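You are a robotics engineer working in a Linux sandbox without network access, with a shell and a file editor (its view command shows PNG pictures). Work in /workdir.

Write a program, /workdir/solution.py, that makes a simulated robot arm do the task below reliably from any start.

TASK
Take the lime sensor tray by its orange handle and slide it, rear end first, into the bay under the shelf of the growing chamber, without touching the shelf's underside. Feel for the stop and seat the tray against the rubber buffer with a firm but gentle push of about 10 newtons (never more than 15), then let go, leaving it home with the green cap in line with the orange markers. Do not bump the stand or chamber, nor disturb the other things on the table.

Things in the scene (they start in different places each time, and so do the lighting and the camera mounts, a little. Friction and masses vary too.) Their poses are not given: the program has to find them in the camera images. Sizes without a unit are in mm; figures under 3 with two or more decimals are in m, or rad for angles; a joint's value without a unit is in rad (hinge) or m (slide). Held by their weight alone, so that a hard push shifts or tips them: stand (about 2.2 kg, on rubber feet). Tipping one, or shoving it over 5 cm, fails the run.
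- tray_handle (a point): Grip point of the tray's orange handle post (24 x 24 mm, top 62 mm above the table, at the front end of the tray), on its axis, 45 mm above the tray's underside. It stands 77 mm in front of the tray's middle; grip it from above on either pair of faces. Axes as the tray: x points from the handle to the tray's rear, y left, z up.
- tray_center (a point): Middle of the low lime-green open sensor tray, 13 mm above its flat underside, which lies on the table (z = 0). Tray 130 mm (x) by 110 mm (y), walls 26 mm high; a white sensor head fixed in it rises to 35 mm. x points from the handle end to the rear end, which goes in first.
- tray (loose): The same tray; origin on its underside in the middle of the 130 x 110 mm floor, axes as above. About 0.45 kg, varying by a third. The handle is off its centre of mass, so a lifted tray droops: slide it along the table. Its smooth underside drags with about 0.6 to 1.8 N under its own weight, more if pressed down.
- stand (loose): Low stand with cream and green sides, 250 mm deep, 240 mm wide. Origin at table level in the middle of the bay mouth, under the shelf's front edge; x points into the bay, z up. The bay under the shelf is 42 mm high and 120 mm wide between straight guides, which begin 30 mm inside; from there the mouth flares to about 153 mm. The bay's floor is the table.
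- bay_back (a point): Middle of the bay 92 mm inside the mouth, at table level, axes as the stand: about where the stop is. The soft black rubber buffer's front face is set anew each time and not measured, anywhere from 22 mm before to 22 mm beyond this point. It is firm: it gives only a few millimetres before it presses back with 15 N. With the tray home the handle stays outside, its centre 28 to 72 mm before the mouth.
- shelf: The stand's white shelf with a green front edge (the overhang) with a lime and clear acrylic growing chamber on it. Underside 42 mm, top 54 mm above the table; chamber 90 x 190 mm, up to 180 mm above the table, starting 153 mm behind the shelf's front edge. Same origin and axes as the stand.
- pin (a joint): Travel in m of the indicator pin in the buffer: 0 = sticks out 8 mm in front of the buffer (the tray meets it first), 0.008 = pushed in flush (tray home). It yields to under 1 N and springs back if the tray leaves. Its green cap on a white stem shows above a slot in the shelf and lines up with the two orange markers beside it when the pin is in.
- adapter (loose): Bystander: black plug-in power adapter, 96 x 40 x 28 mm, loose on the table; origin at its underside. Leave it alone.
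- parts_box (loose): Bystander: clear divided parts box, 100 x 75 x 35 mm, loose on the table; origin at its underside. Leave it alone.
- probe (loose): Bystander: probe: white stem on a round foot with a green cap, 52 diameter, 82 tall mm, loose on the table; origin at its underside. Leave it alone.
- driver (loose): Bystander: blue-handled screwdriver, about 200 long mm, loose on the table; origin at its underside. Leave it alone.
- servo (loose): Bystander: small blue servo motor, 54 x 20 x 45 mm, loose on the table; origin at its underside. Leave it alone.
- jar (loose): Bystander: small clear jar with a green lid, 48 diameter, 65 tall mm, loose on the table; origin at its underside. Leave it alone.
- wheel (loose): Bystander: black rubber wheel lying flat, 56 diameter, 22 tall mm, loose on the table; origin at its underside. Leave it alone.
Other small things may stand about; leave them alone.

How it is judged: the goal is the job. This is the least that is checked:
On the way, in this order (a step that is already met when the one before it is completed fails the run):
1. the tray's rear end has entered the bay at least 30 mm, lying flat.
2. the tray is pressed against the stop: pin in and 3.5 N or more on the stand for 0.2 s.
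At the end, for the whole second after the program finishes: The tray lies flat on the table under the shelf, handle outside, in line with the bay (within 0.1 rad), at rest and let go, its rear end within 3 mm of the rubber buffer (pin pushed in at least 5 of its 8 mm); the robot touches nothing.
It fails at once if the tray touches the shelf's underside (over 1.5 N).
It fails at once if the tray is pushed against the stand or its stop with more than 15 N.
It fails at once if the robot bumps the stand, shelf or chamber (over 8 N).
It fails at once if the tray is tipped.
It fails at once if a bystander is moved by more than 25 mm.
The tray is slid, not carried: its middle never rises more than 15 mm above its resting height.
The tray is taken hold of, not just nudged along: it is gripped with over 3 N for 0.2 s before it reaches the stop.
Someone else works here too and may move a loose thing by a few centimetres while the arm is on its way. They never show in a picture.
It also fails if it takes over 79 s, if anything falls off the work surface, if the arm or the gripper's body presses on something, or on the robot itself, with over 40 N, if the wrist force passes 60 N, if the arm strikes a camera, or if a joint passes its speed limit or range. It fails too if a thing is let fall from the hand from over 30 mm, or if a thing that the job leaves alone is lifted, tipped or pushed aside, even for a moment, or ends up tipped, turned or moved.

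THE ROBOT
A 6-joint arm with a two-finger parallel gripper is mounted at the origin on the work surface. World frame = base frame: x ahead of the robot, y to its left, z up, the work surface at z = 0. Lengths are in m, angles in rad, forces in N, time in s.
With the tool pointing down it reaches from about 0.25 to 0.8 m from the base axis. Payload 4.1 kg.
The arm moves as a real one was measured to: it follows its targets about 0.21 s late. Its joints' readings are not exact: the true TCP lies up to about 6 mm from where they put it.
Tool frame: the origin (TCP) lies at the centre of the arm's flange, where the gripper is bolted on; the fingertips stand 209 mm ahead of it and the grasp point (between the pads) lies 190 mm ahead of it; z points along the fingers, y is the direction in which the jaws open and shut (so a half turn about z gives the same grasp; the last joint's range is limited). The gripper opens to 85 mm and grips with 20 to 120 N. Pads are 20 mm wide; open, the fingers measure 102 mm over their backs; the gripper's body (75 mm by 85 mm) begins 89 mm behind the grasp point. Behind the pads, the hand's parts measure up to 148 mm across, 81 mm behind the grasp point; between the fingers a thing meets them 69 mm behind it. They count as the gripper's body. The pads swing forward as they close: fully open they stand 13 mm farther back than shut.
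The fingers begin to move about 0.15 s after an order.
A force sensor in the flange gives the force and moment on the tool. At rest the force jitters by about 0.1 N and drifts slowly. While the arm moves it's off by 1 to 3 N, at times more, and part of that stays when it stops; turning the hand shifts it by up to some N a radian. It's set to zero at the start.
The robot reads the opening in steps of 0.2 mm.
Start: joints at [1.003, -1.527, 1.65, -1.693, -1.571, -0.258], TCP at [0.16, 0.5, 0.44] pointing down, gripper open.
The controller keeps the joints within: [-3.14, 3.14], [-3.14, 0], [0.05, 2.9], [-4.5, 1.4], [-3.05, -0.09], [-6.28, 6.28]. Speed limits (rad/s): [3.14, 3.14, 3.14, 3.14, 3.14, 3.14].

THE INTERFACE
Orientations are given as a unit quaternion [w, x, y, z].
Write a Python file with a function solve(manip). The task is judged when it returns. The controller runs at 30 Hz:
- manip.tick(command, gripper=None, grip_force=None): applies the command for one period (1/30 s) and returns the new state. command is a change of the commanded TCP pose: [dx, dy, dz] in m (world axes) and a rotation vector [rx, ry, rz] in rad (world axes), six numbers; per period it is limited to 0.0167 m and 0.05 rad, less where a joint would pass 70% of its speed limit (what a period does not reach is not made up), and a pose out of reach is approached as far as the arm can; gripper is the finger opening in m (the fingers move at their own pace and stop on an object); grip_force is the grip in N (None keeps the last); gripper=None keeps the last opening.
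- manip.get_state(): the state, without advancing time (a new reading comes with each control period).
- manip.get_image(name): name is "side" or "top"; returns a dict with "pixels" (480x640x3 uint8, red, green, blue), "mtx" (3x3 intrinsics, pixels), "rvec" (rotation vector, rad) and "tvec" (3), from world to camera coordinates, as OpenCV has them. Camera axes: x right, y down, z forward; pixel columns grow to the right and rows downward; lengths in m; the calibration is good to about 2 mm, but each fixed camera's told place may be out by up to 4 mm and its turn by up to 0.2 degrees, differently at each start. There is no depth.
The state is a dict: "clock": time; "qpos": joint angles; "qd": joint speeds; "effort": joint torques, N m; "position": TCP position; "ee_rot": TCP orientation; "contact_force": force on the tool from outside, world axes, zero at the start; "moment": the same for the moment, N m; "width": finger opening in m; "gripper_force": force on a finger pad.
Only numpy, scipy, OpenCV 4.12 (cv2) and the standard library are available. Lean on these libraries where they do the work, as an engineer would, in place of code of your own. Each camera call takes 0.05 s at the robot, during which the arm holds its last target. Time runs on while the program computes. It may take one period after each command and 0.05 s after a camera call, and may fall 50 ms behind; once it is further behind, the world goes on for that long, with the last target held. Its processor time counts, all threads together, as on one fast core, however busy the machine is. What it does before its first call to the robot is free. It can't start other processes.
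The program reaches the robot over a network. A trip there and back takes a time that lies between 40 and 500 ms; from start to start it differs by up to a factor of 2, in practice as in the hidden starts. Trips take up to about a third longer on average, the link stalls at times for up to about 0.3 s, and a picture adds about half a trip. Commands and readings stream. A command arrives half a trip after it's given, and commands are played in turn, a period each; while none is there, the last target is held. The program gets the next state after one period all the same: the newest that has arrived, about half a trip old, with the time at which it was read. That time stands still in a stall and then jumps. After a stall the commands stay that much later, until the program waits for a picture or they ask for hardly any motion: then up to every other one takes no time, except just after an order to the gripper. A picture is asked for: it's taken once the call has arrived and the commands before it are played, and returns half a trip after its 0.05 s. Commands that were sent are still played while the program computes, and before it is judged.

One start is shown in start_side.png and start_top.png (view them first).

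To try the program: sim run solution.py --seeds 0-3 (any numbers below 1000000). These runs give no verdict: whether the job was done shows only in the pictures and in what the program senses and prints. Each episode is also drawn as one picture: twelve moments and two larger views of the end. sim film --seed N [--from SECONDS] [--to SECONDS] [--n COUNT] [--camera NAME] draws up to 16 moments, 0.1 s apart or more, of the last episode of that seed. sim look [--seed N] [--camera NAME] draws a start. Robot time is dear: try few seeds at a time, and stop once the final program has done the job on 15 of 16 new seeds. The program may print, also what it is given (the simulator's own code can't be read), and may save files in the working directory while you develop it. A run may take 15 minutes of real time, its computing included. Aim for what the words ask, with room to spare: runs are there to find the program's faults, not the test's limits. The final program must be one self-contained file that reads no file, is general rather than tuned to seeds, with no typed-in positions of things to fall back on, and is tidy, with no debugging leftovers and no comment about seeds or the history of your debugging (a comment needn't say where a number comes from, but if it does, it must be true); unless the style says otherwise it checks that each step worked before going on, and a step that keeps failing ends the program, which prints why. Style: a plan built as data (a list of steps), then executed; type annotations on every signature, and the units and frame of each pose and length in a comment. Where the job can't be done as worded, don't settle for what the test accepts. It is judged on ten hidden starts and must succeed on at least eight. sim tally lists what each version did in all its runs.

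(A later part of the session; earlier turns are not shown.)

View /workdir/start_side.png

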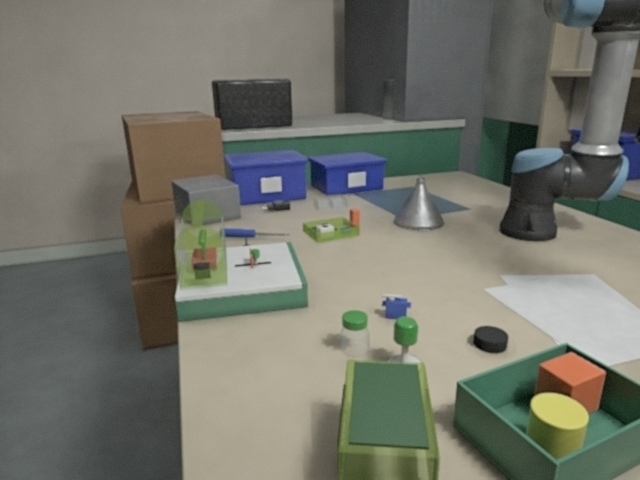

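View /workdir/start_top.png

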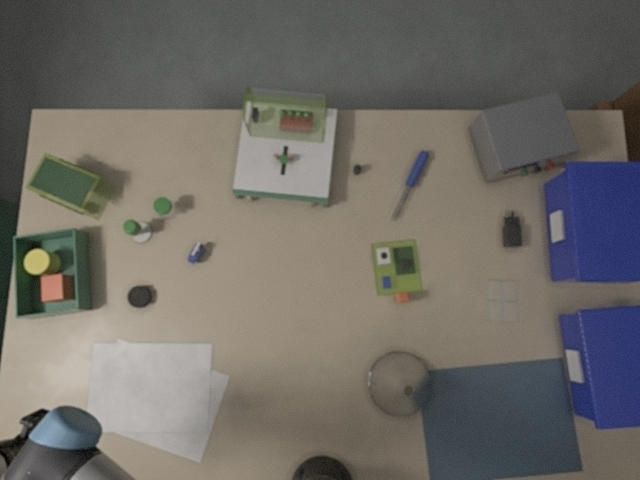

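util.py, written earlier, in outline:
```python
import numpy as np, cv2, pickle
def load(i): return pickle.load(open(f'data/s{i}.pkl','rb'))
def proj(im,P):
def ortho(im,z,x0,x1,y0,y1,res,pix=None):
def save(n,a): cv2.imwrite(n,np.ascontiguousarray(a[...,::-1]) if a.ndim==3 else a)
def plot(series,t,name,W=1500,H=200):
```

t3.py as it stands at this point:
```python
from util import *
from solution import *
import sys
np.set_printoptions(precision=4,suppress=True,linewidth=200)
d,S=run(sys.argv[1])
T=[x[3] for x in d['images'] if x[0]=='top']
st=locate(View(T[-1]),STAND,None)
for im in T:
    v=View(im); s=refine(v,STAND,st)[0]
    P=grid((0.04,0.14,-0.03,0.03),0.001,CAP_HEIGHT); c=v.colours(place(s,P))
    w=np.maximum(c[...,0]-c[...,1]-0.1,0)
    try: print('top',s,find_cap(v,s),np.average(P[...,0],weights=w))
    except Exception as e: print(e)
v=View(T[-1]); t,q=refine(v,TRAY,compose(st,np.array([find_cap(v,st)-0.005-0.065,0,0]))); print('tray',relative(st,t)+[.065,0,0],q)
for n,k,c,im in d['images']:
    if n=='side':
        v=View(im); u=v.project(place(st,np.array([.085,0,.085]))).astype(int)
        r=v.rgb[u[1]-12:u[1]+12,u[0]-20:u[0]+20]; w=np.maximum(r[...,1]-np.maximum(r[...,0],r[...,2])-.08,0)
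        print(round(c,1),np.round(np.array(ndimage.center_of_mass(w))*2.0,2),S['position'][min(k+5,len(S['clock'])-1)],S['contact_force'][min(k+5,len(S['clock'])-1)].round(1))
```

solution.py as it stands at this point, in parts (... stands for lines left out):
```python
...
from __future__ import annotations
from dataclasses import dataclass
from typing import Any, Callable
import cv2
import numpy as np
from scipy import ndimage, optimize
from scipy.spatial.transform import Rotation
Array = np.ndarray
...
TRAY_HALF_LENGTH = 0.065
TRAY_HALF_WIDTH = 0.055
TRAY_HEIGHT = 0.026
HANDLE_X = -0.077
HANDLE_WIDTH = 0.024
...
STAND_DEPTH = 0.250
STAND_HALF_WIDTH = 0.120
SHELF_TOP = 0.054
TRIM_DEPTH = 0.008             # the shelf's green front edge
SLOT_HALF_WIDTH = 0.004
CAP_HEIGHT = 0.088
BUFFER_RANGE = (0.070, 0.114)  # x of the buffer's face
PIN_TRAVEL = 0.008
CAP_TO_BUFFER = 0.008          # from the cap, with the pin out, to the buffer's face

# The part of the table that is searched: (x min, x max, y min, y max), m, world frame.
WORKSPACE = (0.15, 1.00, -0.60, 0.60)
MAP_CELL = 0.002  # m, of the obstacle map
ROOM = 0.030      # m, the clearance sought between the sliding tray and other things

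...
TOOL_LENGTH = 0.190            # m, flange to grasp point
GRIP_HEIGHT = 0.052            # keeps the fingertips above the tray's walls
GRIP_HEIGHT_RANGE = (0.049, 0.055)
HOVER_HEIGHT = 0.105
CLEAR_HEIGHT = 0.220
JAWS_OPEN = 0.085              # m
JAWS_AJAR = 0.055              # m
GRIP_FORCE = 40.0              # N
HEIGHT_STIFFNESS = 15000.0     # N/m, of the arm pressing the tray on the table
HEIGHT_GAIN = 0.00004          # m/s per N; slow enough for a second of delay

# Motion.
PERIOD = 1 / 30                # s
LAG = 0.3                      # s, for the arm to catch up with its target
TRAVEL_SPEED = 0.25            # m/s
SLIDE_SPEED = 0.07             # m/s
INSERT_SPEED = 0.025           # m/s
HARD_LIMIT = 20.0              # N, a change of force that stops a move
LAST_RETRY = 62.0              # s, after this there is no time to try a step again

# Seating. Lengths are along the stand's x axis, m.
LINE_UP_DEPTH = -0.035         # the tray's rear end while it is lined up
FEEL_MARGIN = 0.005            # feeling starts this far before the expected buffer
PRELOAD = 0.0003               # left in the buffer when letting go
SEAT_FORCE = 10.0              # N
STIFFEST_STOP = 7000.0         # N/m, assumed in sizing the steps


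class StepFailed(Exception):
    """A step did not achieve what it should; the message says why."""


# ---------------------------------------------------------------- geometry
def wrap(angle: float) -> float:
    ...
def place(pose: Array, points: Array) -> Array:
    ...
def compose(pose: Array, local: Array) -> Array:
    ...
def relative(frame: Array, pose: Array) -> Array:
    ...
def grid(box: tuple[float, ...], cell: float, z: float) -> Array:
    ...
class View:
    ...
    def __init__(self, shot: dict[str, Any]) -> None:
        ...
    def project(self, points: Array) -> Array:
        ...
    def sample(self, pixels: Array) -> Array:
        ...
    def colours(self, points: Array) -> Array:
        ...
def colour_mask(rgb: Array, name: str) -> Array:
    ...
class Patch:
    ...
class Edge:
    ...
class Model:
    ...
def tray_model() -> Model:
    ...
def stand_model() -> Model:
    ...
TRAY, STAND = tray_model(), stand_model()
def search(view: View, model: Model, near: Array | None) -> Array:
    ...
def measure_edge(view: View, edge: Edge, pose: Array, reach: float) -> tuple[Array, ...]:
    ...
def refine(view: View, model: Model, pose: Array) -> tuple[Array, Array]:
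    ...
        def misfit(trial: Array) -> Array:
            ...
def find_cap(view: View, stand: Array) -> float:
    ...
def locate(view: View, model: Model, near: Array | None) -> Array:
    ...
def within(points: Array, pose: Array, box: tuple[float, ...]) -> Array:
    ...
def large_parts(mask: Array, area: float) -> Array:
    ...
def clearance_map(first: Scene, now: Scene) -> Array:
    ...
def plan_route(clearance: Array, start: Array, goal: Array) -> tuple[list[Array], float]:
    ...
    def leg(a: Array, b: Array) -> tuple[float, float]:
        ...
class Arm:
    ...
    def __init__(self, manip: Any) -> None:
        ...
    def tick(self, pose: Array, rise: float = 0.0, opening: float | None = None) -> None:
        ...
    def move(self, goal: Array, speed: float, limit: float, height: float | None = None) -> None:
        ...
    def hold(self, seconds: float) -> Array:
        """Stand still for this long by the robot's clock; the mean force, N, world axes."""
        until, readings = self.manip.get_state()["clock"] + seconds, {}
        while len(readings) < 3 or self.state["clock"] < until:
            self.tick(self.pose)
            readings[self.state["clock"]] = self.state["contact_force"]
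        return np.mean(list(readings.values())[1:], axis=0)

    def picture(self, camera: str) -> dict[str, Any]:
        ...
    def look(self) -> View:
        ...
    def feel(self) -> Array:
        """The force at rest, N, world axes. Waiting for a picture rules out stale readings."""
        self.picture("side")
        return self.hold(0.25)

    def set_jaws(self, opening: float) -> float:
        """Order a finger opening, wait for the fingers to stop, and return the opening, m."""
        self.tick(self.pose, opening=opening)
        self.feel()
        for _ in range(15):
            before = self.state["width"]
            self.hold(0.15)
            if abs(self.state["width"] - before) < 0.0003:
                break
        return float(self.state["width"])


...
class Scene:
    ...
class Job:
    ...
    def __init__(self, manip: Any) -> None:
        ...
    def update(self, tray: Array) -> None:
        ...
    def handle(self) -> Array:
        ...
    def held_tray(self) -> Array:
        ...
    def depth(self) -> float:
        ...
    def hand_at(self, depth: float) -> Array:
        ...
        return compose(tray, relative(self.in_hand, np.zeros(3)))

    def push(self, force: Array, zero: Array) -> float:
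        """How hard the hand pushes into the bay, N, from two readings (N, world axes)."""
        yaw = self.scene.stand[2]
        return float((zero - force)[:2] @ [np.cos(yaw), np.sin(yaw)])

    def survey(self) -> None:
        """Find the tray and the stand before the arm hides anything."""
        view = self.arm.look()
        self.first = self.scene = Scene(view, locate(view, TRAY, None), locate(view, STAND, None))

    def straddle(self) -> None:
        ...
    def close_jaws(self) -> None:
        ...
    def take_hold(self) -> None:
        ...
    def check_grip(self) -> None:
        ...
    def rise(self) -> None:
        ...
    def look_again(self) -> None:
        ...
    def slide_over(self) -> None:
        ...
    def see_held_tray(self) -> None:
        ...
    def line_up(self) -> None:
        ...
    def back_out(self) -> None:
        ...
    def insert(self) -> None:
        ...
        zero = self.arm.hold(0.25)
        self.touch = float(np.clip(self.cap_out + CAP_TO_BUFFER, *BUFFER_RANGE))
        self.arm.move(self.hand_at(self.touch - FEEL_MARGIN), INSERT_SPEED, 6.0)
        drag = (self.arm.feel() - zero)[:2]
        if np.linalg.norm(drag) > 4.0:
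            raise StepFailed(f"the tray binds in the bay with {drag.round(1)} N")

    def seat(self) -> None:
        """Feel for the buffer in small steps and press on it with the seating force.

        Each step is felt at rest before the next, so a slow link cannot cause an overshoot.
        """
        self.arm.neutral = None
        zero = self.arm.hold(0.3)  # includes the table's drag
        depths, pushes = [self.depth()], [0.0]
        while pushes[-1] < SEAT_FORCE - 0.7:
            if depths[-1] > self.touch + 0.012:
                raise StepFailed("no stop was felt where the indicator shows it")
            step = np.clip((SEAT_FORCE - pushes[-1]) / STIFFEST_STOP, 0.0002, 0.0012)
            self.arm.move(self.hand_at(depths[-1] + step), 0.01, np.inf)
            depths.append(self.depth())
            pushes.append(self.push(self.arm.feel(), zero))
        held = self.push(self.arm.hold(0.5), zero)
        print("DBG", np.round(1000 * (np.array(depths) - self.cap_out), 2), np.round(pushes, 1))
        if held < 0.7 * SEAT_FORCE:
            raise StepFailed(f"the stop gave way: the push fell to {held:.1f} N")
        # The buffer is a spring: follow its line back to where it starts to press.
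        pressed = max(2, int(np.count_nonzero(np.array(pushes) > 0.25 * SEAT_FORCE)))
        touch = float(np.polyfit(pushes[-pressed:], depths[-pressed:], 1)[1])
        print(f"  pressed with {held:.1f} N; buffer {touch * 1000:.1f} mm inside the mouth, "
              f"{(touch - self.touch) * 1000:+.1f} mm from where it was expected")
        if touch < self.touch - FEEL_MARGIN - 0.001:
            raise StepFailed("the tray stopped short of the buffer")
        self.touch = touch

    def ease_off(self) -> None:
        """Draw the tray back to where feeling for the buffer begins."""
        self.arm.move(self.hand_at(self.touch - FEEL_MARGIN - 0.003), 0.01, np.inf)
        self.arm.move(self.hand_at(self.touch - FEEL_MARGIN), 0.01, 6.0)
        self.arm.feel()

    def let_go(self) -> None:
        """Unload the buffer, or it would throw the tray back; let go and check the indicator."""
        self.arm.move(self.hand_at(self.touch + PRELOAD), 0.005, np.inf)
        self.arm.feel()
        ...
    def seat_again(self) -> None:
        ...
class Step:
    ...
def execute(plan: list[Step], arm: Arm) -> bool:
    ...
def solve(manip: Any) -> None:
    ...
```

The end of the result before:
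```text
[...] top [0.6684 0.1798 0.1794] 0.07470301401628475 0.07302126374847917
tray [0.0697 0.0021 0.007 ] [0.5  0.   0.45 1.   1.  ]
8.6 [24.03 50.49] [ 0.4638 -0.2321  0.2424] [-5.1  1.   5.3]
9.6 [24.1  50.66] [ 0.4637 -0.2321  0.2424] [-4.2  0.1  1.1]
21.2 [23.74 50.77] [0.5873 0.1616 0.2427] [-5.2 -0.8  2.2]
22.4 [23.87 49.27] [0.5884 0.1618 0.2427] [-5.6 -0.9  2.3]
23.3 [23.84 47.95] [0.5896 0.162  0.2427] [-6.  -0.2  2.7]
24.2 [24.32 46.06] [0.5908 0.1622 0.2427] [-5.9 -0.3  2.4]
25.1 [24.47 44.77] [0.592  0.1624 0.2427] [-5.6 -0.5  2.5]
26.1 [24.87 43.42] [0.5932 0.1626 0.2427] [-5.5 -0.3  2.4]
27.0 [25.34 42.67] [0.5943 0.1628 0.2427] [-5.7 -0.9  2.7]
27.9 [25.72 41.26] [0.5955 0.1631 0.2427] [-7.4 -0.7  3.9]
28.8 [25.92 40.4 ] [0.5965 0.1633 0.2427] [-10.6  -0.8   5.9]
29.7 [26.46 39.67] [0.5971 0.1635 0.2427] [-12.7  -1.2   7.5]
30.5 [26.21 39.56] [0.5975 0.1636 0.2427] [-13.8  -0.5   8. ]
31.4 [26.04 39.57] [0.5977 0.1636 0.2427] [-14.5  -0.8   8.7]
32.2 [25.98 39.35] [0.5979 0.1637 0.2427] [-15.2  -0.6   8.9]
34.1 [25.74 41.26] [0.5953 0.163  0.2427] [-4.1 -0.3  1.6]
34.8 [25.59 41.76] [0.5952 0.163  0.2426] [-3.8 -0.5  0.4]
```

```bash
cd /workdir; python3 - <<'E'
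s=open('solution.py').read()
def r(a,b):
    global s
    assert a in s,a
    s=s.replace(a,b)
r("CAP_TO_BUFFER = 0.008","CAP_TO_BUFFER = 0.002")
r("PRELOAD = 0.0003","PRELOAD = 0.0007")
r("STIFFEST_STOP = 7000.0 ","STIFFEST_STOP = 5500.0 ")
r("SEAT_FORCE = 10.0              # N\n","SEAT_FORCE = 10.0              # N\nTABLE_FRICTION = 0.25          # drag per N that the tray is pressed down\n")
r('''"""How hard the hand pushes into the bay, N, from two readings (N, world axes)."""''','''"""The push on the stop, N: the change from `zero` (N, world axes) less the added drag."""''')
r('''        return float((zero - force)[:2] @ [np.cos(yaw), np.sin(yaw)])''','''        return float((zero - force) @ [np.cos(yaw), np.sin(yaw), TABLE_FRICTION])''')
r('''        self.tick(self.pose, opening=opening)
        self.feel()
''','''        # The fingers are led slowly through the openings at which they meet or leave the handle.
        ends = np.clip([self.state["width"], opening], HANDLE_WIDTH - 0.006, HANDLE_WIDTH + 0.012)
        if self.state["width"] > ends[0]:
            self.tick(self.pose, opening=float(ends[0]))
            self.hold(0.4)
        for width in np.linspace(*ends, int(abs(ends[1] - ends[0]) / (JAW_SPEED * PERIOD))):
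            self.tick(self.pose, opening=float(width))
        self.tick(self.pose, opening=opening)
        self.feel()
''')
r("GRIP_FORCE = 40.0 ","JAW_SPEED = 0.025              # m/s, near the handle\nGRIP_FORCE = 40.0 ")
open('solution.py','w').write(s)
E
cat solution.py logger.py > dev.py; sim run dev.py --seeds 2-5
```

```text
seed 2: ran (66.93 s, 0.65 s of it while the program computed)
  peaks (forces smoothed over 0.04 s; joint_speed as a share of its limit): {'wrist_N': 13.65, 'joint_speed': 0.34}; upsets: ['tray was moved 19 mm at 4.8 s']
  printed:
      0.0 s  find the tray and the stand
      0.3 s  take hold of the handle
     11.4 s  slide the tray to the bay
      least clearance on the route 28 mm
     17.2 s  slide the tray in
      tray +1.0 mm and -0.014 rad from the bay's axis
      tray +0.7 mm and -0.001 rad from the bay's axis
     24.2 s  seat the tray
      failed: no stop was felt where the indicator shows it
     45.4 s  seat the tray
      failed: no stop was felt where the indicator shows it
    Stopped: could not seat the tray: no stop was felt where the indicator shows it.
    data/run_2775102364.pkl
seed 3: ran (67.17 s, 0.88 s of it while the program computed)
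  peaks (forces smoothed over 0.04 s; joint_speed as a share of its limit): {'wrist_N': 17.05, 'joint_speed': 0.36}; upsets: ['tray was moved 25 mm at 3.4 s']
  printed:
      0.0 s  find the tray and the stand
      0.3 s  take hold of the handle
     11.6 s  slide the tray to the bay
      least clearance on the route 34 mm
     16.3 s  slide the tray in
      tray -1.2 mm and -0.004 rad from the bay's axis
      tray -0.1 mm and -0.001 rad from the bay's axis
     22.9 s  seat the tray
    DBG [-3.   -1.8  -0.6   0.6   1.8   3.    4.2   5.29  5.92  6.28  6.5   6.82
      7.02  7.31  7.51  7.81] [0.  0.1 0.4 0.3 0.2 1.8 4.  6.5 8.  8.8 8.2 9.  8.4 9.  8.3 9.4]
      pressed with 9.4 N; buffer 79.8 mm inside the mouth, -0.5 mm from where it was expected
     37.1 s  let go with the tray home
      pin in by 5.2 mm; stand moved 1.5 mm
      failed: the cap is not in line with the markers
     42.8 s  let go with the tray home
    DBG [-3.47 -2.27 -1.07  0.13  1.33  2.53  3.45  4.    4.34  4.54] [0.  0.2 0.2 0.3 1.9 4.9 6.9 8.2 9.2 9.9]
      pressed with 9.9 N; buffer 78.9 mm inside the mouth, -1.0 mm from where it was expected
      pin in by 8.1 mm; stand moved 1.5 mm
    Done: the tray is home.
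    data/run_2766702658.pkl
seed 4: stopped at 79.00 s: out of time (79.0 s, 0.67 s of it while the program computed)
  peaks (forces smoothed over 0.04 s; joint_speed as a share of its limit): {'wrist_N': 15.25, 'joint_speed': 0.34}
  printed:
      0.0 s  find the tray and the stand
      0.3 s  take hold of the handle
     11.5 s  slide the tray to the bay
      least clearance on the route 30 mm
     17.8 s  slide the tray in
      tray -0.4 mm and -0.012 rad from the bay's axis
      tray +0.3 mm and +0.001 rad from the bay's axis
     24.9 s  seat the tray
    DBG [-3.   -1.8  -0.6   0.6   1.8   3.    4.2   5.4   6.6   7.34  7.86  8.16
      8.57  9.06  9.55 10.04 10.5  10.96 11.25 11.69 12.21 12.67 12.93 13.24
     13.44 13.71 13.91] [ 0.  -0.3  0.3  0.1  0.   0.6  0.6  3.   5.9  7.2  8.3  7.7  7.3  7.3
      7.3  7.5  7.5  8.4  7.6  7.1  7.5  8.6  8.3  9.1  8.5  9.3  9.5]
      pressed with 9.5 N; buffer 85.7 mm inside the mouth, -2.4 mm from where it was expected
     49.4 s  let go with the tray home
      pin in by 0.2 mm; stand moved 5.5 mm
      failed: the cap is not in line with the markers
     56.8 s  let go with the tray home
    data/run_2787485633.pkl
seed 5: ran (66.45 s, 0.87 s of it while the program computed)
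  peaks (forces smoothed over 0.04 s; joint_speed as a share of its limit): {'wrist_N': 12.32, 'joint_speed': 0.36}
  printed:
      0.0 s  find the tray and the stand
      0.3 s  take hold of the handle
     11.3 s  slide the tray to the bay
      least clearance on the route 34 mm
     17.5 s  slide the tray in
      tray -0.5 mm and +0.007 rad from the bay's axis
     24.4 s  seat the tray
      failed: no stop was felt where the indicator shows it
     44.5 s  seat the tray
      failed: no stop was felt where the indicator shows it
    Stopped: could not seat the tray: no stop was felt where the indicator shows it.
    data/run_2765050126.pkl
seed 2 drawn, picture: /workdir/pics/film_14_2.png
seed 3 drawn, picture: /workdir/pics/film_14_3.png
seed 4 drawn, picture: /workdir/pics/film_14_4.png
seed 5 drawn, picture: /workdir/pics/film_14_5.png
4 run
```

```bash
cd /workdir; python3 -c "
from util import *
ims=[]
for f in ['2775102364','2766702658','2787485633','2765050126']:
  d,S=run('data/run_%s.pkl'%f); m=(S['clock']>8)&(S['clock']<52)
  plot([('F',S['contact_force'][m]),('M',S['moment'][m])],S['clock'][m],'a.png',H=210); ims.append(cv2.imread('a.png'))
cv2.imwrite('a.png',np.vstack(ims))
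"; for f in 2775102364 2765050126; do python3 t3.py data/run_$f.pkl; done
```

View /workdir/a.png

View /workdir/pics/film_14_2.png

```text
Weights sum to zero, can't be normalized
Weights sum to zero, can't be normalized
Weights sum to zero, can't be normalized
Weights sum to zero, can't be normalized
top [0.6736 0.1681 0.1292] 0.08854486933107443 0.09346367057932382
Weights sum to zero, can't be normalized
Weights sum to zero, can't be normalized
tray [-6.2706  0.      0.    ] [0. 0. 0. 0. 0.]
9.9 [29.9  38.92] [ 0.4952 -0.1964  0.2423] [-2.5 -0.4  5.6]
10.9 [29.87 38.87] [ 0.4952 -0.1964  0.2424] [-0.6 -1.2  0.3]
23.9 [30.15 34.22] [0.6143 0.162  0.2427] [-3.6 -1.5  2.2]
25.1 [30.6  32.95] [0.6155 0.1621 0.2427] [-3.3 -1.8  1.8]
26.1 [31.18 31.44] [0.6167 0.1623 0.2427] [-3.1 -1.5  1.9]
27.0 [31.72 30.43] [0.6178 0.1624 0.2427] [-3.6 -2.1  2. ]
27.9 [31.98 29.29] [0.619  0.1626 0.2427] [-4.4 -1.7  2.6]
28.8 [32.03 28.54] [0.6201 0.1628 0.2427] [-7.2 -1.7  5. ]
29.8 [32.51 27.48] [0.6211 0.163  0.2427] [-11.2  -1.7   7.1]
30.6 [32.87 26.75] [0.6218 0.1631 0.2427] [-11.8  -1.4   7.4]
31.5 [32.67 26.36] [0.6224 0.1632 0.2427] [-11.6  -1.2   7.3]
32.4 [33.01 25.78] [0.623  0.1632 0.2427] [-11.6  -1.4   6.8]
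33.2 [33.11 25.22] [0.6235 0.1633 0.2427] [-11.9  -1.5   7.1]
34.0 [33.09 24.88] [0.624  0.1634 0.2427] [-11.6  -1.7   7.2]
34.9 [33.11 24.22] [0.6246 0.1634 0.2427] [-11.8  -1.8   6.9]
35.8 [33.3  23.71] [0.6251 0.1635 0.2427] [-11.5  -2.2   7. ]
36.6 [33.29 23.05] [0.6257 0.1635 0.2427] [-12.   -2.3   7.2]
37.5 [33.44 22.75] [0.6262 0.1636 0.2427] [-11.6  -2.2   7.3]
38.3 [33.44 22.14] [0.6267 0.1636 0.2427] [-11.6  -2.5   7. ]
39.2 [33.49 21.49] [0.6273 0.1637 0.2427] [-11.6  -2.4   7. ]
40.0 [33.63 20.82] [0.6278 0.1638 0.2427] [-11.8  -2.5   6.7]
40.9 [33.79 20.42] [0.6283 0.1638 0.2427] [-11.9  -2.4   6.9]
41.7 [33.75 20.1 ] [0.6288 0.1639 0.2427] [-11.8  -2.3   6.7]
42.6 [33.89 19.57] [0.6293 0.1639 0.2427] [-11.5  -2.7   7.3]
43.4 [34.02 18.86] [0.6298 0.164  0.2427] [-11.7  -2.9   7.2]
44.3 [33.94 18.59] [0.6304 0.1641 0.2427] [-11.3  -2.9   6.9]
45.2 [34.17 18.01] [0.6309 0.1642 0.2427] [-11.9  -2.8   7.3]
48.4 [31.07 30.13] [0.6143 0.162  0.2427] [-2.5 -1.2  1.4]
49.6 [31.08 30.13] [0.6155 0.1621 0.2427] [-2.6 -1.2  1.3]
50.6 [31.03 30.05] [0.6167 0.1623 0.2427] [-2.8 -0.7  1.5]
51.5 [31.08 30.04] [0.6179 0.1624 0.2427] [-2.8 -0.7  1.5]
52.4 [31.06 30.11] [0.6191 0.1626 0.2427] [-2.7 -0.7  1.8]
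53.3 [31.07 30.02] [0.6202 0.1627 0.2427] [-2.9 -0.8  1.4]
54.2 [31.   28.74] [0.6214 0.1629 0.2427] [-3.4 -0.9  2. ]
55.1 [30.99 26.75] [0.6226 0.1631 0.2427] [-3.8 -1.3  2.2]
56.1 [31.35 25.18] [0.6238 0.1632 0.2427] [-3.4 -1.1  2.5]
57.0 [31.88 23.61] [0.625  0.1634 0.2427] [-3.3 -1.4  1.9]
57.9 [32.29 22.46] [0.6262 0.1635 0.2427] [-3.6 -0.9  2. ]
58.8 [33.09 20.88] [0.6274 0.1637 0.2427] [-3.6 -0.7  2.1]
59.7 [33.72 19.84] [0.6285 0.1638 0.2427] [-4.1 -1.4  2.7]
60.6 [33.97 18.94] [0.6296 0.164  0.2427] [-7.6 -1.3  4.7]
61.6 [34.05 18.4 ] [0.6305 0.1642 0.2427] [-10.3  -1.5   6.6]
62.4 [33.91 17.87] [0.6311 0.1643 0.2427] [-12.   -1.4   8.3]
63.7 [33.5  20.25] [0.6315 0.1642 0.2427] [-1.2 -0.8  0.4]
top [ 0.6908  0.1574 -0.0889] 0.10047762334528654 0.10534807443944506
top [ 0.6907  0.1574 -0.0889] 0.10053850542278155 0.10562988364858972
top [ 0.6907  0.1575 -0.0893] 0.10053877498529384 0.10548241182992933
top [ 0.6907  0.1575 -0.0886] 0.10053956560462352 0.10539180054502735
top [ 0.6907  0.1575 -0.0892] 0.10049563865175776 0.10532124921085582
top [ 0.6907  0.1574 -0.0888] 0.10054584925938932 0.10528854192933047
tray [-6.1017 -0.     -0.0008] [0. 0. 0. 0. 0.]
9.7 [34.73 25.95] [ 0.4541 -0.2152  0.2423] [ 2.8 -1.3  5.1]
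10.8 [34.76 25.93] [ 0.454  -0.2152  0.2423] [ 4.  -2.1 -0. ]
24.2 [34.31 24.1 ] [0.6452 0.1627 0.2428] [ 1.3 -2.1  1.4]
25.4 [33.9  22.57] [0.6464 0.1627 0.2429] [ 1.5 -1.4  1.4]
26.4 [33.58 21.37] [0.6476 0.1625 0.2429] [ 1.9 -1.4  1.4]
27.3 [33.37 20.02] [0.6487 0.1624 0.2429] [ 1.6 -1.4  1.5]
28.2 [33.17 18.49] [0.6499 0.1623 0.2429] [ 1.3 -1.2  1.4]
29.2 [33.2  16.77] [0.6511 0.1622 0.2429] [ 0.2 -1.2  2.2]
30.1 [33.08 15.93] [0.6522 0.1622 0.2429] [-3.6 -1.6  4.7]
31.0 [33.11 14.84] [0.6531 0.1621 0.2429] [-6.4 -1.6  6.3]
31.9 [32.93 14.35] [0.6537 0.1621 0.2429] [-6.8 -1.1  6.3]
32.8 [32.97 13.61] [0.6543 0.1621 0.2429] [-6.7 -1.3  6.4]
33.7 [33.25 12.9 ] [0.6549 0.162  0.2429] [-6.6 -0.9  6. ]
34.5 [33.24 12.61] [0.6555 0.162  0.2429] [-6.6 -0.9  6.2]
35.4 [33.62 12.25] [0.6561 0.1619 0.2429] [-6.6 -0.7  6.1]
36.3 [33.73 11.49] [0.6567 0.1619 0.2429] [-6.  -0.2  6.4]
37.2 [34.05 10.89] [0.6573 0.1618 0.2429] [-6.8 -0.6  6.3]
38.1 [33.78 10.27] [0.6579 0.1618 0.2429] [-6.3 -0.5  6.3]
39.0 [34.1 10. ] [0.6585 0.1617 0.2429] [-6.6 -0.7  6.2]
39.8 [34.09  9.3 ] [0.6591 0.1617 0.2429] [-6.8 -0.6  6.3]
40.7 [34.09  8.79] [0.6597 0.1616 0.2429] [-6.6 -0.8  6.8]
41.6 [33.79  8.8 ] [0.6603 0.1616 0.2429] [-6.4 -0.5  6.6]
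42.4 [34.1   7.78] [0.6609 0.1615 0.2429] [-6.7 -0.6  6.6]
43.3 [33.99  7.16] [0.6615 0.1615 0.2429] [-6.8 -0.6  6.4]
44.2 [33.9   6.56] [0.6621 0.1614 0.2429] [-6.5 -0.9  6.3]
47.5 [35.62 17.21] [0.6452 0.1627 0.2429] [ 1.9 -0.8  1.2]
48.7 [35.58 17.19] [0.6464 0.1626 0.2429] [ 1.7 -1.3  1.9]
49.6 [35.58 17.23] [0.6476 0.1625 0.2429] [ 0.9 -1.7  1.5]
50.6 [35.58 17.22] [0.6488 0.1624 0.2429] [ 1.5 -1.4  1.6]
51.5 [35.58 17.21] [0.65   0.1623 0.2429] [ 1.5 -1.2  1.4]
52.5 [35.55 17.18] [0.6512 0.1622 0.2429] [ 1.2 -1.5  1.4]
53.4 [35.42 16.52] [0.6523 0.1621 0.2429] [ 1.3 -1.2  2.1]
54.3 [35.28 15.56] [0.6535 0.162  0.2429] [ 1.2 -1.1  2.4]
55.3 [35.04 14.39] [0.6547 0.1619 0.2429] [ 1.4 -1.3  1.6]
56.2 [34.78 13.38] [0.6559 0.1618 0.2429] [ 0.9 -1.5  1.9]
57.2 [34.4  12.06] [0.6571 0.1617 0.2429] [ 1.4 -1.   1.8]
58.1 [34.23 10.43] [0.6583 0.1616 0.2429] [ 1.1 -1.4  1.8]
59.0 [33.85  9.2 ] [0.6595 0.1615 0.2429] [ 0.8 -1.5  2.3]
60.0 [33.98  7.81] [0.6606 0.1614 0.2429] [-2.3 -0.8  4.1]
60.9 [34.13  6.72] [0.6617 0.1614 0.2429] [-5.8 -1.   5.6]
61.8 [33.82  6.47] [0.6622 0.1613 0.2429] [-7.7 -1.1  6.7]
63.1 [34.13 10.01] [0.6626 0.1612 0.2428] [ 2.5 -1.4  0.5]
```

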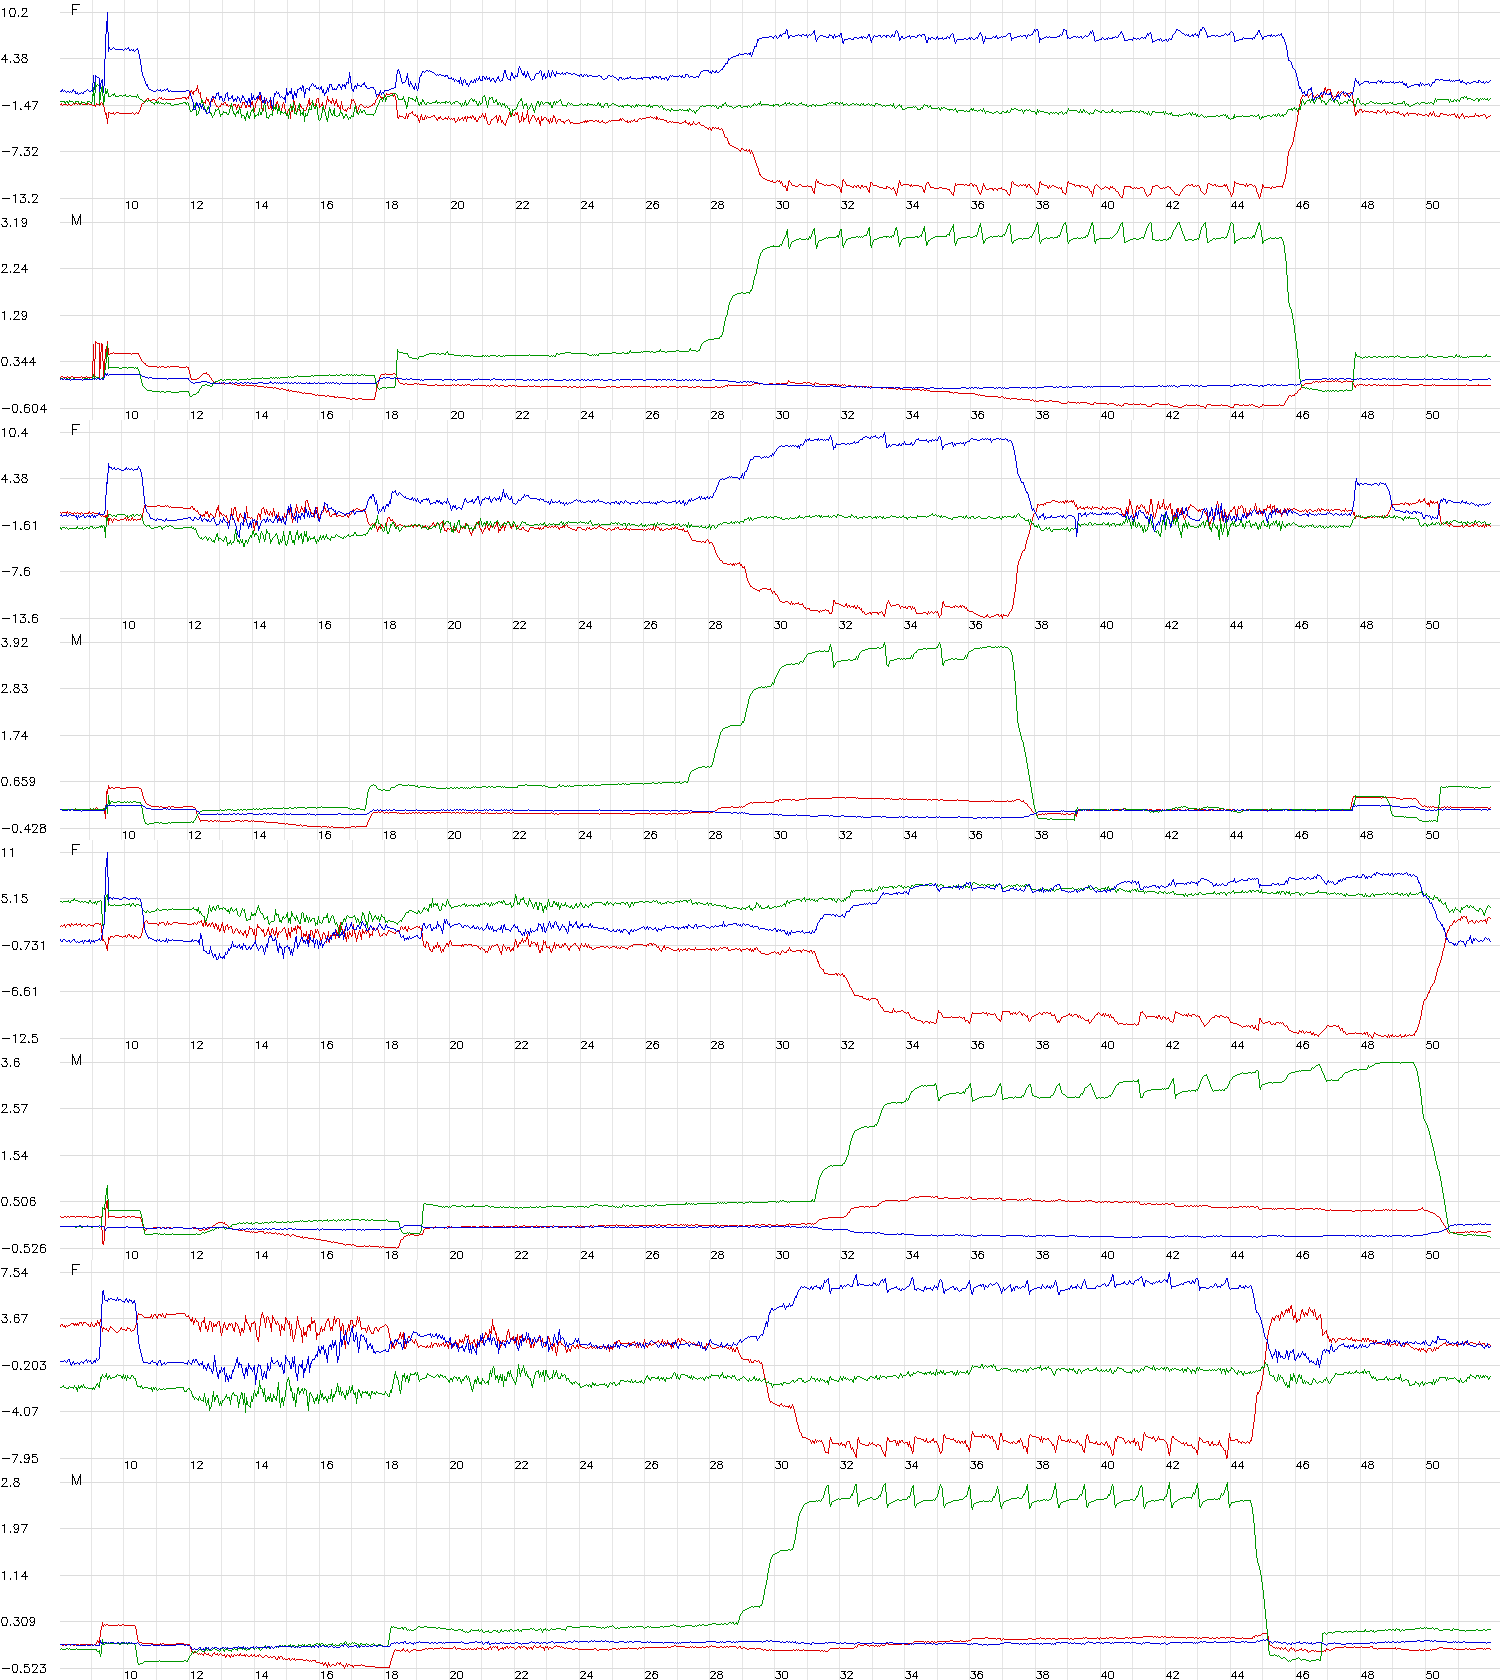

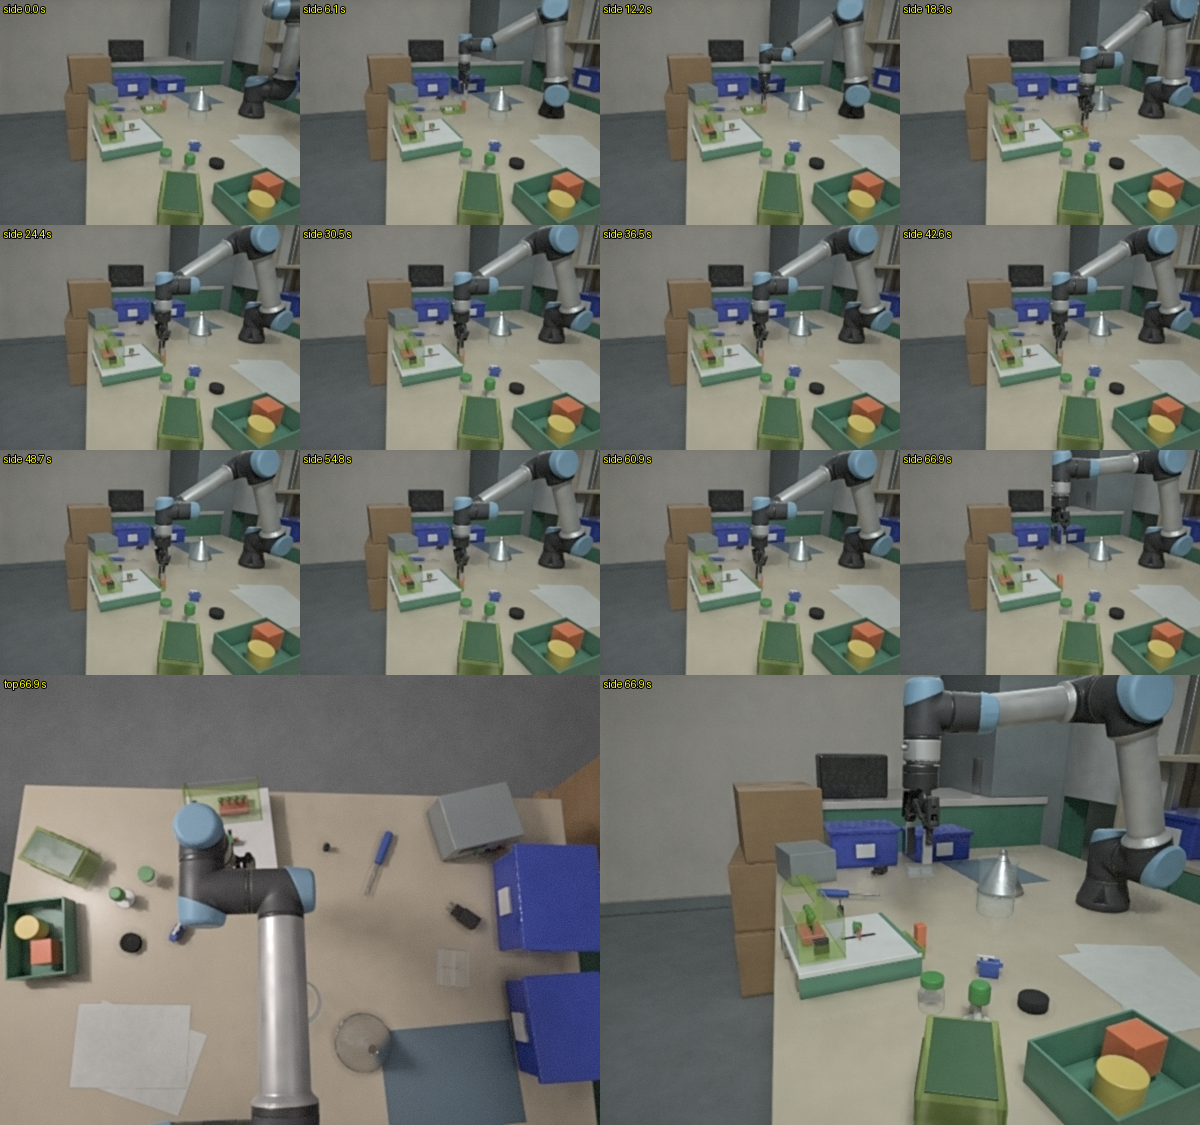

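```bash
cd /workdir; python3 - <<'E'
s=open('solution.py').read()
def r(a,b):
    global s
    assert a in s,a
    s=s.replace(a,b)
r('''"""Stand still for this long by the robot's clock; the mean force, N, world axes."""''','''"""Stand still this long by the robot's clock; the mean force and moment (N, N m, world)."""''')
r('''            readings[self.state["clock"]] = self.state["contact_force"]
''','''            readings[self.state["clock"]] = [*self.state["contact_force"], *self.state["moment"]]
''')
r('''"""The force at rest, N, world axes. Waiting for a picture rules out stale readings."""''','''"""Force and moment at rest (N, N m, world). Waiting for a picture rules out stale ones."""''')
a=s.index('    def push('); b=s.index('    def survey')
s=s[:a]+'''    def load(self, change: Array) -> tuple[float, float]:
        """The push on the stop (N) and its moment about the wrist (N m).

        `change` is the change of force and moment (N, N m, world axes) since the tray slid
        freely. Pushing also presses the tray down; the drag that this adds is taken off.
        """
        c, s = np.cos(self.scene.stand[2]), np.sin(self.scene.stand[2])
        return float(-change[:3] @ [c, s, TABLE_FRICTION]), float(change[3:] @ [-s, c, 0.0])

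'''+s[b:]
a=s.index('    def seat('); b=s.index('    def ease_off')
s=s[:a]+'''    def seat(self) -> None:
        """Feel for the buffer in small steps and press with the seating force.

        Each step is felt at rest before the next, so a slow link cannot cause an overshoot.
        The stand may start to slide below the seating force; the push then ends there. The
        moment shows that best, being far less noisy than the force: it stops rising.
        """
        self.arm.neutral = None
        zero = self.arm.hold(0.3)
        push = moment = stiffness = 0.0  # N, N m, N m per m of travel
        sliding = False
        while push < SEAT_FORCE - 0.5 and not sliding:
            if self.depth() > self.touch + 2 * FEEL_MARGIN:
                raise StepFailed("no firm stop was felt where the indicator shows it")
            step = float(np.clip((SEAT_FORCE - push) / STIFFEST_STOP, *STEP_RANGE))
            self.arm.move(self.hand_at(self.depth() + step), 0.01, np.inf)
            before = moment
            push, moment = self.load(self.arm.feel() - zero)
            sliding = push > FIRM_FORCE and moment - before < 0.4 * stiffness * step
            stiffness = max(stiffness, (moment - before) / step)
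            print("DBG %.2f %.2f %.2f %.0f" % (1000 * (self.depth() - self.touch), push, moment, (moment - before) / step))
        push, moment = self.load(self.arm.hold(0.5) - zero)
        if push < FIRM_FORCE or stiffness <= 0.0:
            raise StepFailed(f"the stop gave way: the push fell to {push:.1f} N")
        touch = self.depth() - moment / stiffness
        print(f"  held {push:.1f} N; buffer {(touch - self.touch) * 1000:+.1f} mm from expected")
        if sliding:
            print(f"  the stand began to slide, so the push was not raised to {SEAT_FORCE:.0f} N")
        if touch < self.touch - FEEL_MARGIN - 0.001:
            raise StepFailed("the tray stopped short of the buffer")
        self.touch = touch

'''+s[b:]
r("SEAT_FORCE = 10.0              # N\n","STEP_RANGE = (0.0003, 0.0012)  # of one feeling step\nSEAT_FORCE = 10.0              # N\nFIRM_FORCE = 4.5               # N, above this the tray is surely on the stop\n")
open('solution.py','w').write(s)
E
cat solution.py logger.py > dev.py; sim run dev.py --seeds 4-7
```

```text
seed 4: ran (41.13 s, 0.57 s of it while the program computed)
  peaks (forces smoothed over 0.04 s; joint_speed as a share of its limit): {'wrist_N': 13.31, 'joint_speed': 0.34}
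  printed:
      0.0 s  find the tray and the stand
      0.3 s  take hold of the handle
     11.5 s  slide the tray to the bay
      least clearance on the route 30 mm
     17.7 s  slide the tray in
      tray -0.4 mm and -0.006 rad from the bay's axis
     24.1 s  seat the tray
    DBG -3.80 0.14 0.03 21
    DBG -2.60 -0.39 0.04 11
    DBG -1.40 0.13 0.08 31
    DBG -0.20 0.20 0.09 9
    DBG 1.00 0.19 0.11 20
    DBG 2.20 1.21 0.35 195
    DBG 3.40 3.92 1.22 729
    DBG 4.50 6.23 2.04 742
    DBG 5.19 7.92 2.57 766
    DBG 5.57 7.41 2.49 -211
      held 7.5 N; buffer +2.3 mm from expected
      the stand began to slide, so the push was not raised to 10 N
     34.5 s  let go with the tray home
      pin in by 7.5 mm; stand moved 0.5 mm
    Done: the tray is home.
    data/run_2917767912.pkl
seed 5: ran (39.18 s, 0.72 s of it while the program computed)
  peaks (forces smoothed over 0.04 s; joint_speed as a share of its limit): {'wrist_N': 11.93, 'joint_speed': 0.36}
  printed:
      0.0 s  find the tray and the stand
      0.3 s  take hold of the handle
     11.3 s  slide the tray to the bay
      least clearance on the route 34 mm
     17.4 s  slide the tray in
      tray -0.3 mm and -0.001 rad from the bay's axis
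     24.3 s  seat the tray
    DBG -3.80 -0.16 0.00 3
    DBG -2.60 -0.36 0.02 10
    DBG -1.40 -0.08 0.04 21
    DBG -0.20 0.09 0.07 23
    DBG 1.00 1.65 0.56 407
    DBG 2.20 4.59 1.49 780
    DBG 3.18 6.86 2.26 775
    DBG 3.75 6.87 2.28 47
      held 6.9 N; buffer +0.8 mm from expected
      the stand began to slide, so the push was not raised to 10 N
     32.6 s  let go with the tray home
      pin in by 7.0 mm; stand moved 0.6 mm
    Done: the tray is home.
    data/run_2912847570.pkl
seed 6: ran (41.1 s, 0.65 s of it while the program computed)
  peaks (forces smoothed over 0.04 s; joint_speed as a share of its limit): {'wrist_N': 12.92, 'joint_speed': 0.35}
  printed:
      0.0 s  find the tray and the stand
      0.3 s  take hold of the handle
     11.7 s  slide the tray to the bay
      least clearance on the route 32 mm
     19.1 s  slide the tray in
      tray +1.0 mm and -0.018 rad from the bay's axis
      tray +0.7 mm and +0.010 rad from the bay's axis
      tray +0.1 mm and +0.003 rad from the bay's axis
     26.2 s  seat the tray
    DBG -3.80 0.35 0.04 37
    DBG -2.60 0.45 0.07 24
    DBG -1.40 0.73 0.09 15
    DBG -0.20 0.69 0.13 30
    DBG 1.00 1.35 0.40 226
    DBG 2.20 4.63 1.35 790
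    DBG 3.18 6.65 2.13 802
    DBG 3.79 6.66 2.28 242
      held 6.8 N; buffer +0.9 mm from expected
      the stand began to slide, so the push was not raised to 10 N
     34.5 s  let go with the tray home
      pin in by 7.3 mm; stand moved 0.4 mm
    Done: the tray is home.
    data/run_2921596551.pkl
seed 7: ran (43.57 s, 0.74 s of it while the program computed)
  peaks (forces smoothed over 0.04 s; joint_speed as a share of its limit): {'wrist_N': 16.1, 'joint_speed': 0.35}
  printed:
      0.0 s  find the tray and the stand
      0.3 s  take hold of the handle
     11.3 s  slide the tray to the bay
      least clearance on the route 30 mm
     18.1 s  slide the tray in
      tray +4.8 mm and -0.016 rad from the bay's axis
      tray +0.9 mm and +0.002 rad from the bay's axis
     25.1 s  seat the tray
    DBG -3.80 0.13 0.03 26
    DBG -2.60 -0.36 0.04 5
    DBG -1.40 -0.16 0.05 15
    DBG -0.20 0.07 0.08 21
    DBG 1.00 0.45 0.11 21
    DBG 2.20 2.20 0.70 492
    DBG 3.40 4.71 1.58 734
    DBG 4.36 7.00 2.31 759
    DBG 4.91 7.72 2.71 746
    DBG 5.32 8.66 3.03 776
    DBG 5.62 9.45 3.27 776
    DBG 5.92 8.92 3.05 -714
      held 9.0 N; buffer +2.0 mm from expected
      the stand began to slide, so the push was not raised to 10 N
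     36.8 s  let go with the tray home
      pin in by 7.1 mm; stand moved 0.6 mm
    Done: the tray is home.
    data/run_2926669526.pkl
seed 4 drawn, picture: /workdir/pics/film_18_4.png
seed 5 drawn, picture: /workdir/pics/film_18_5.png
seed 6 drawn, picture: /workdir/pics/film_18_6.png
seed 7 drawn, picture: /workdir/pics/film_18_7.png
4 run
```

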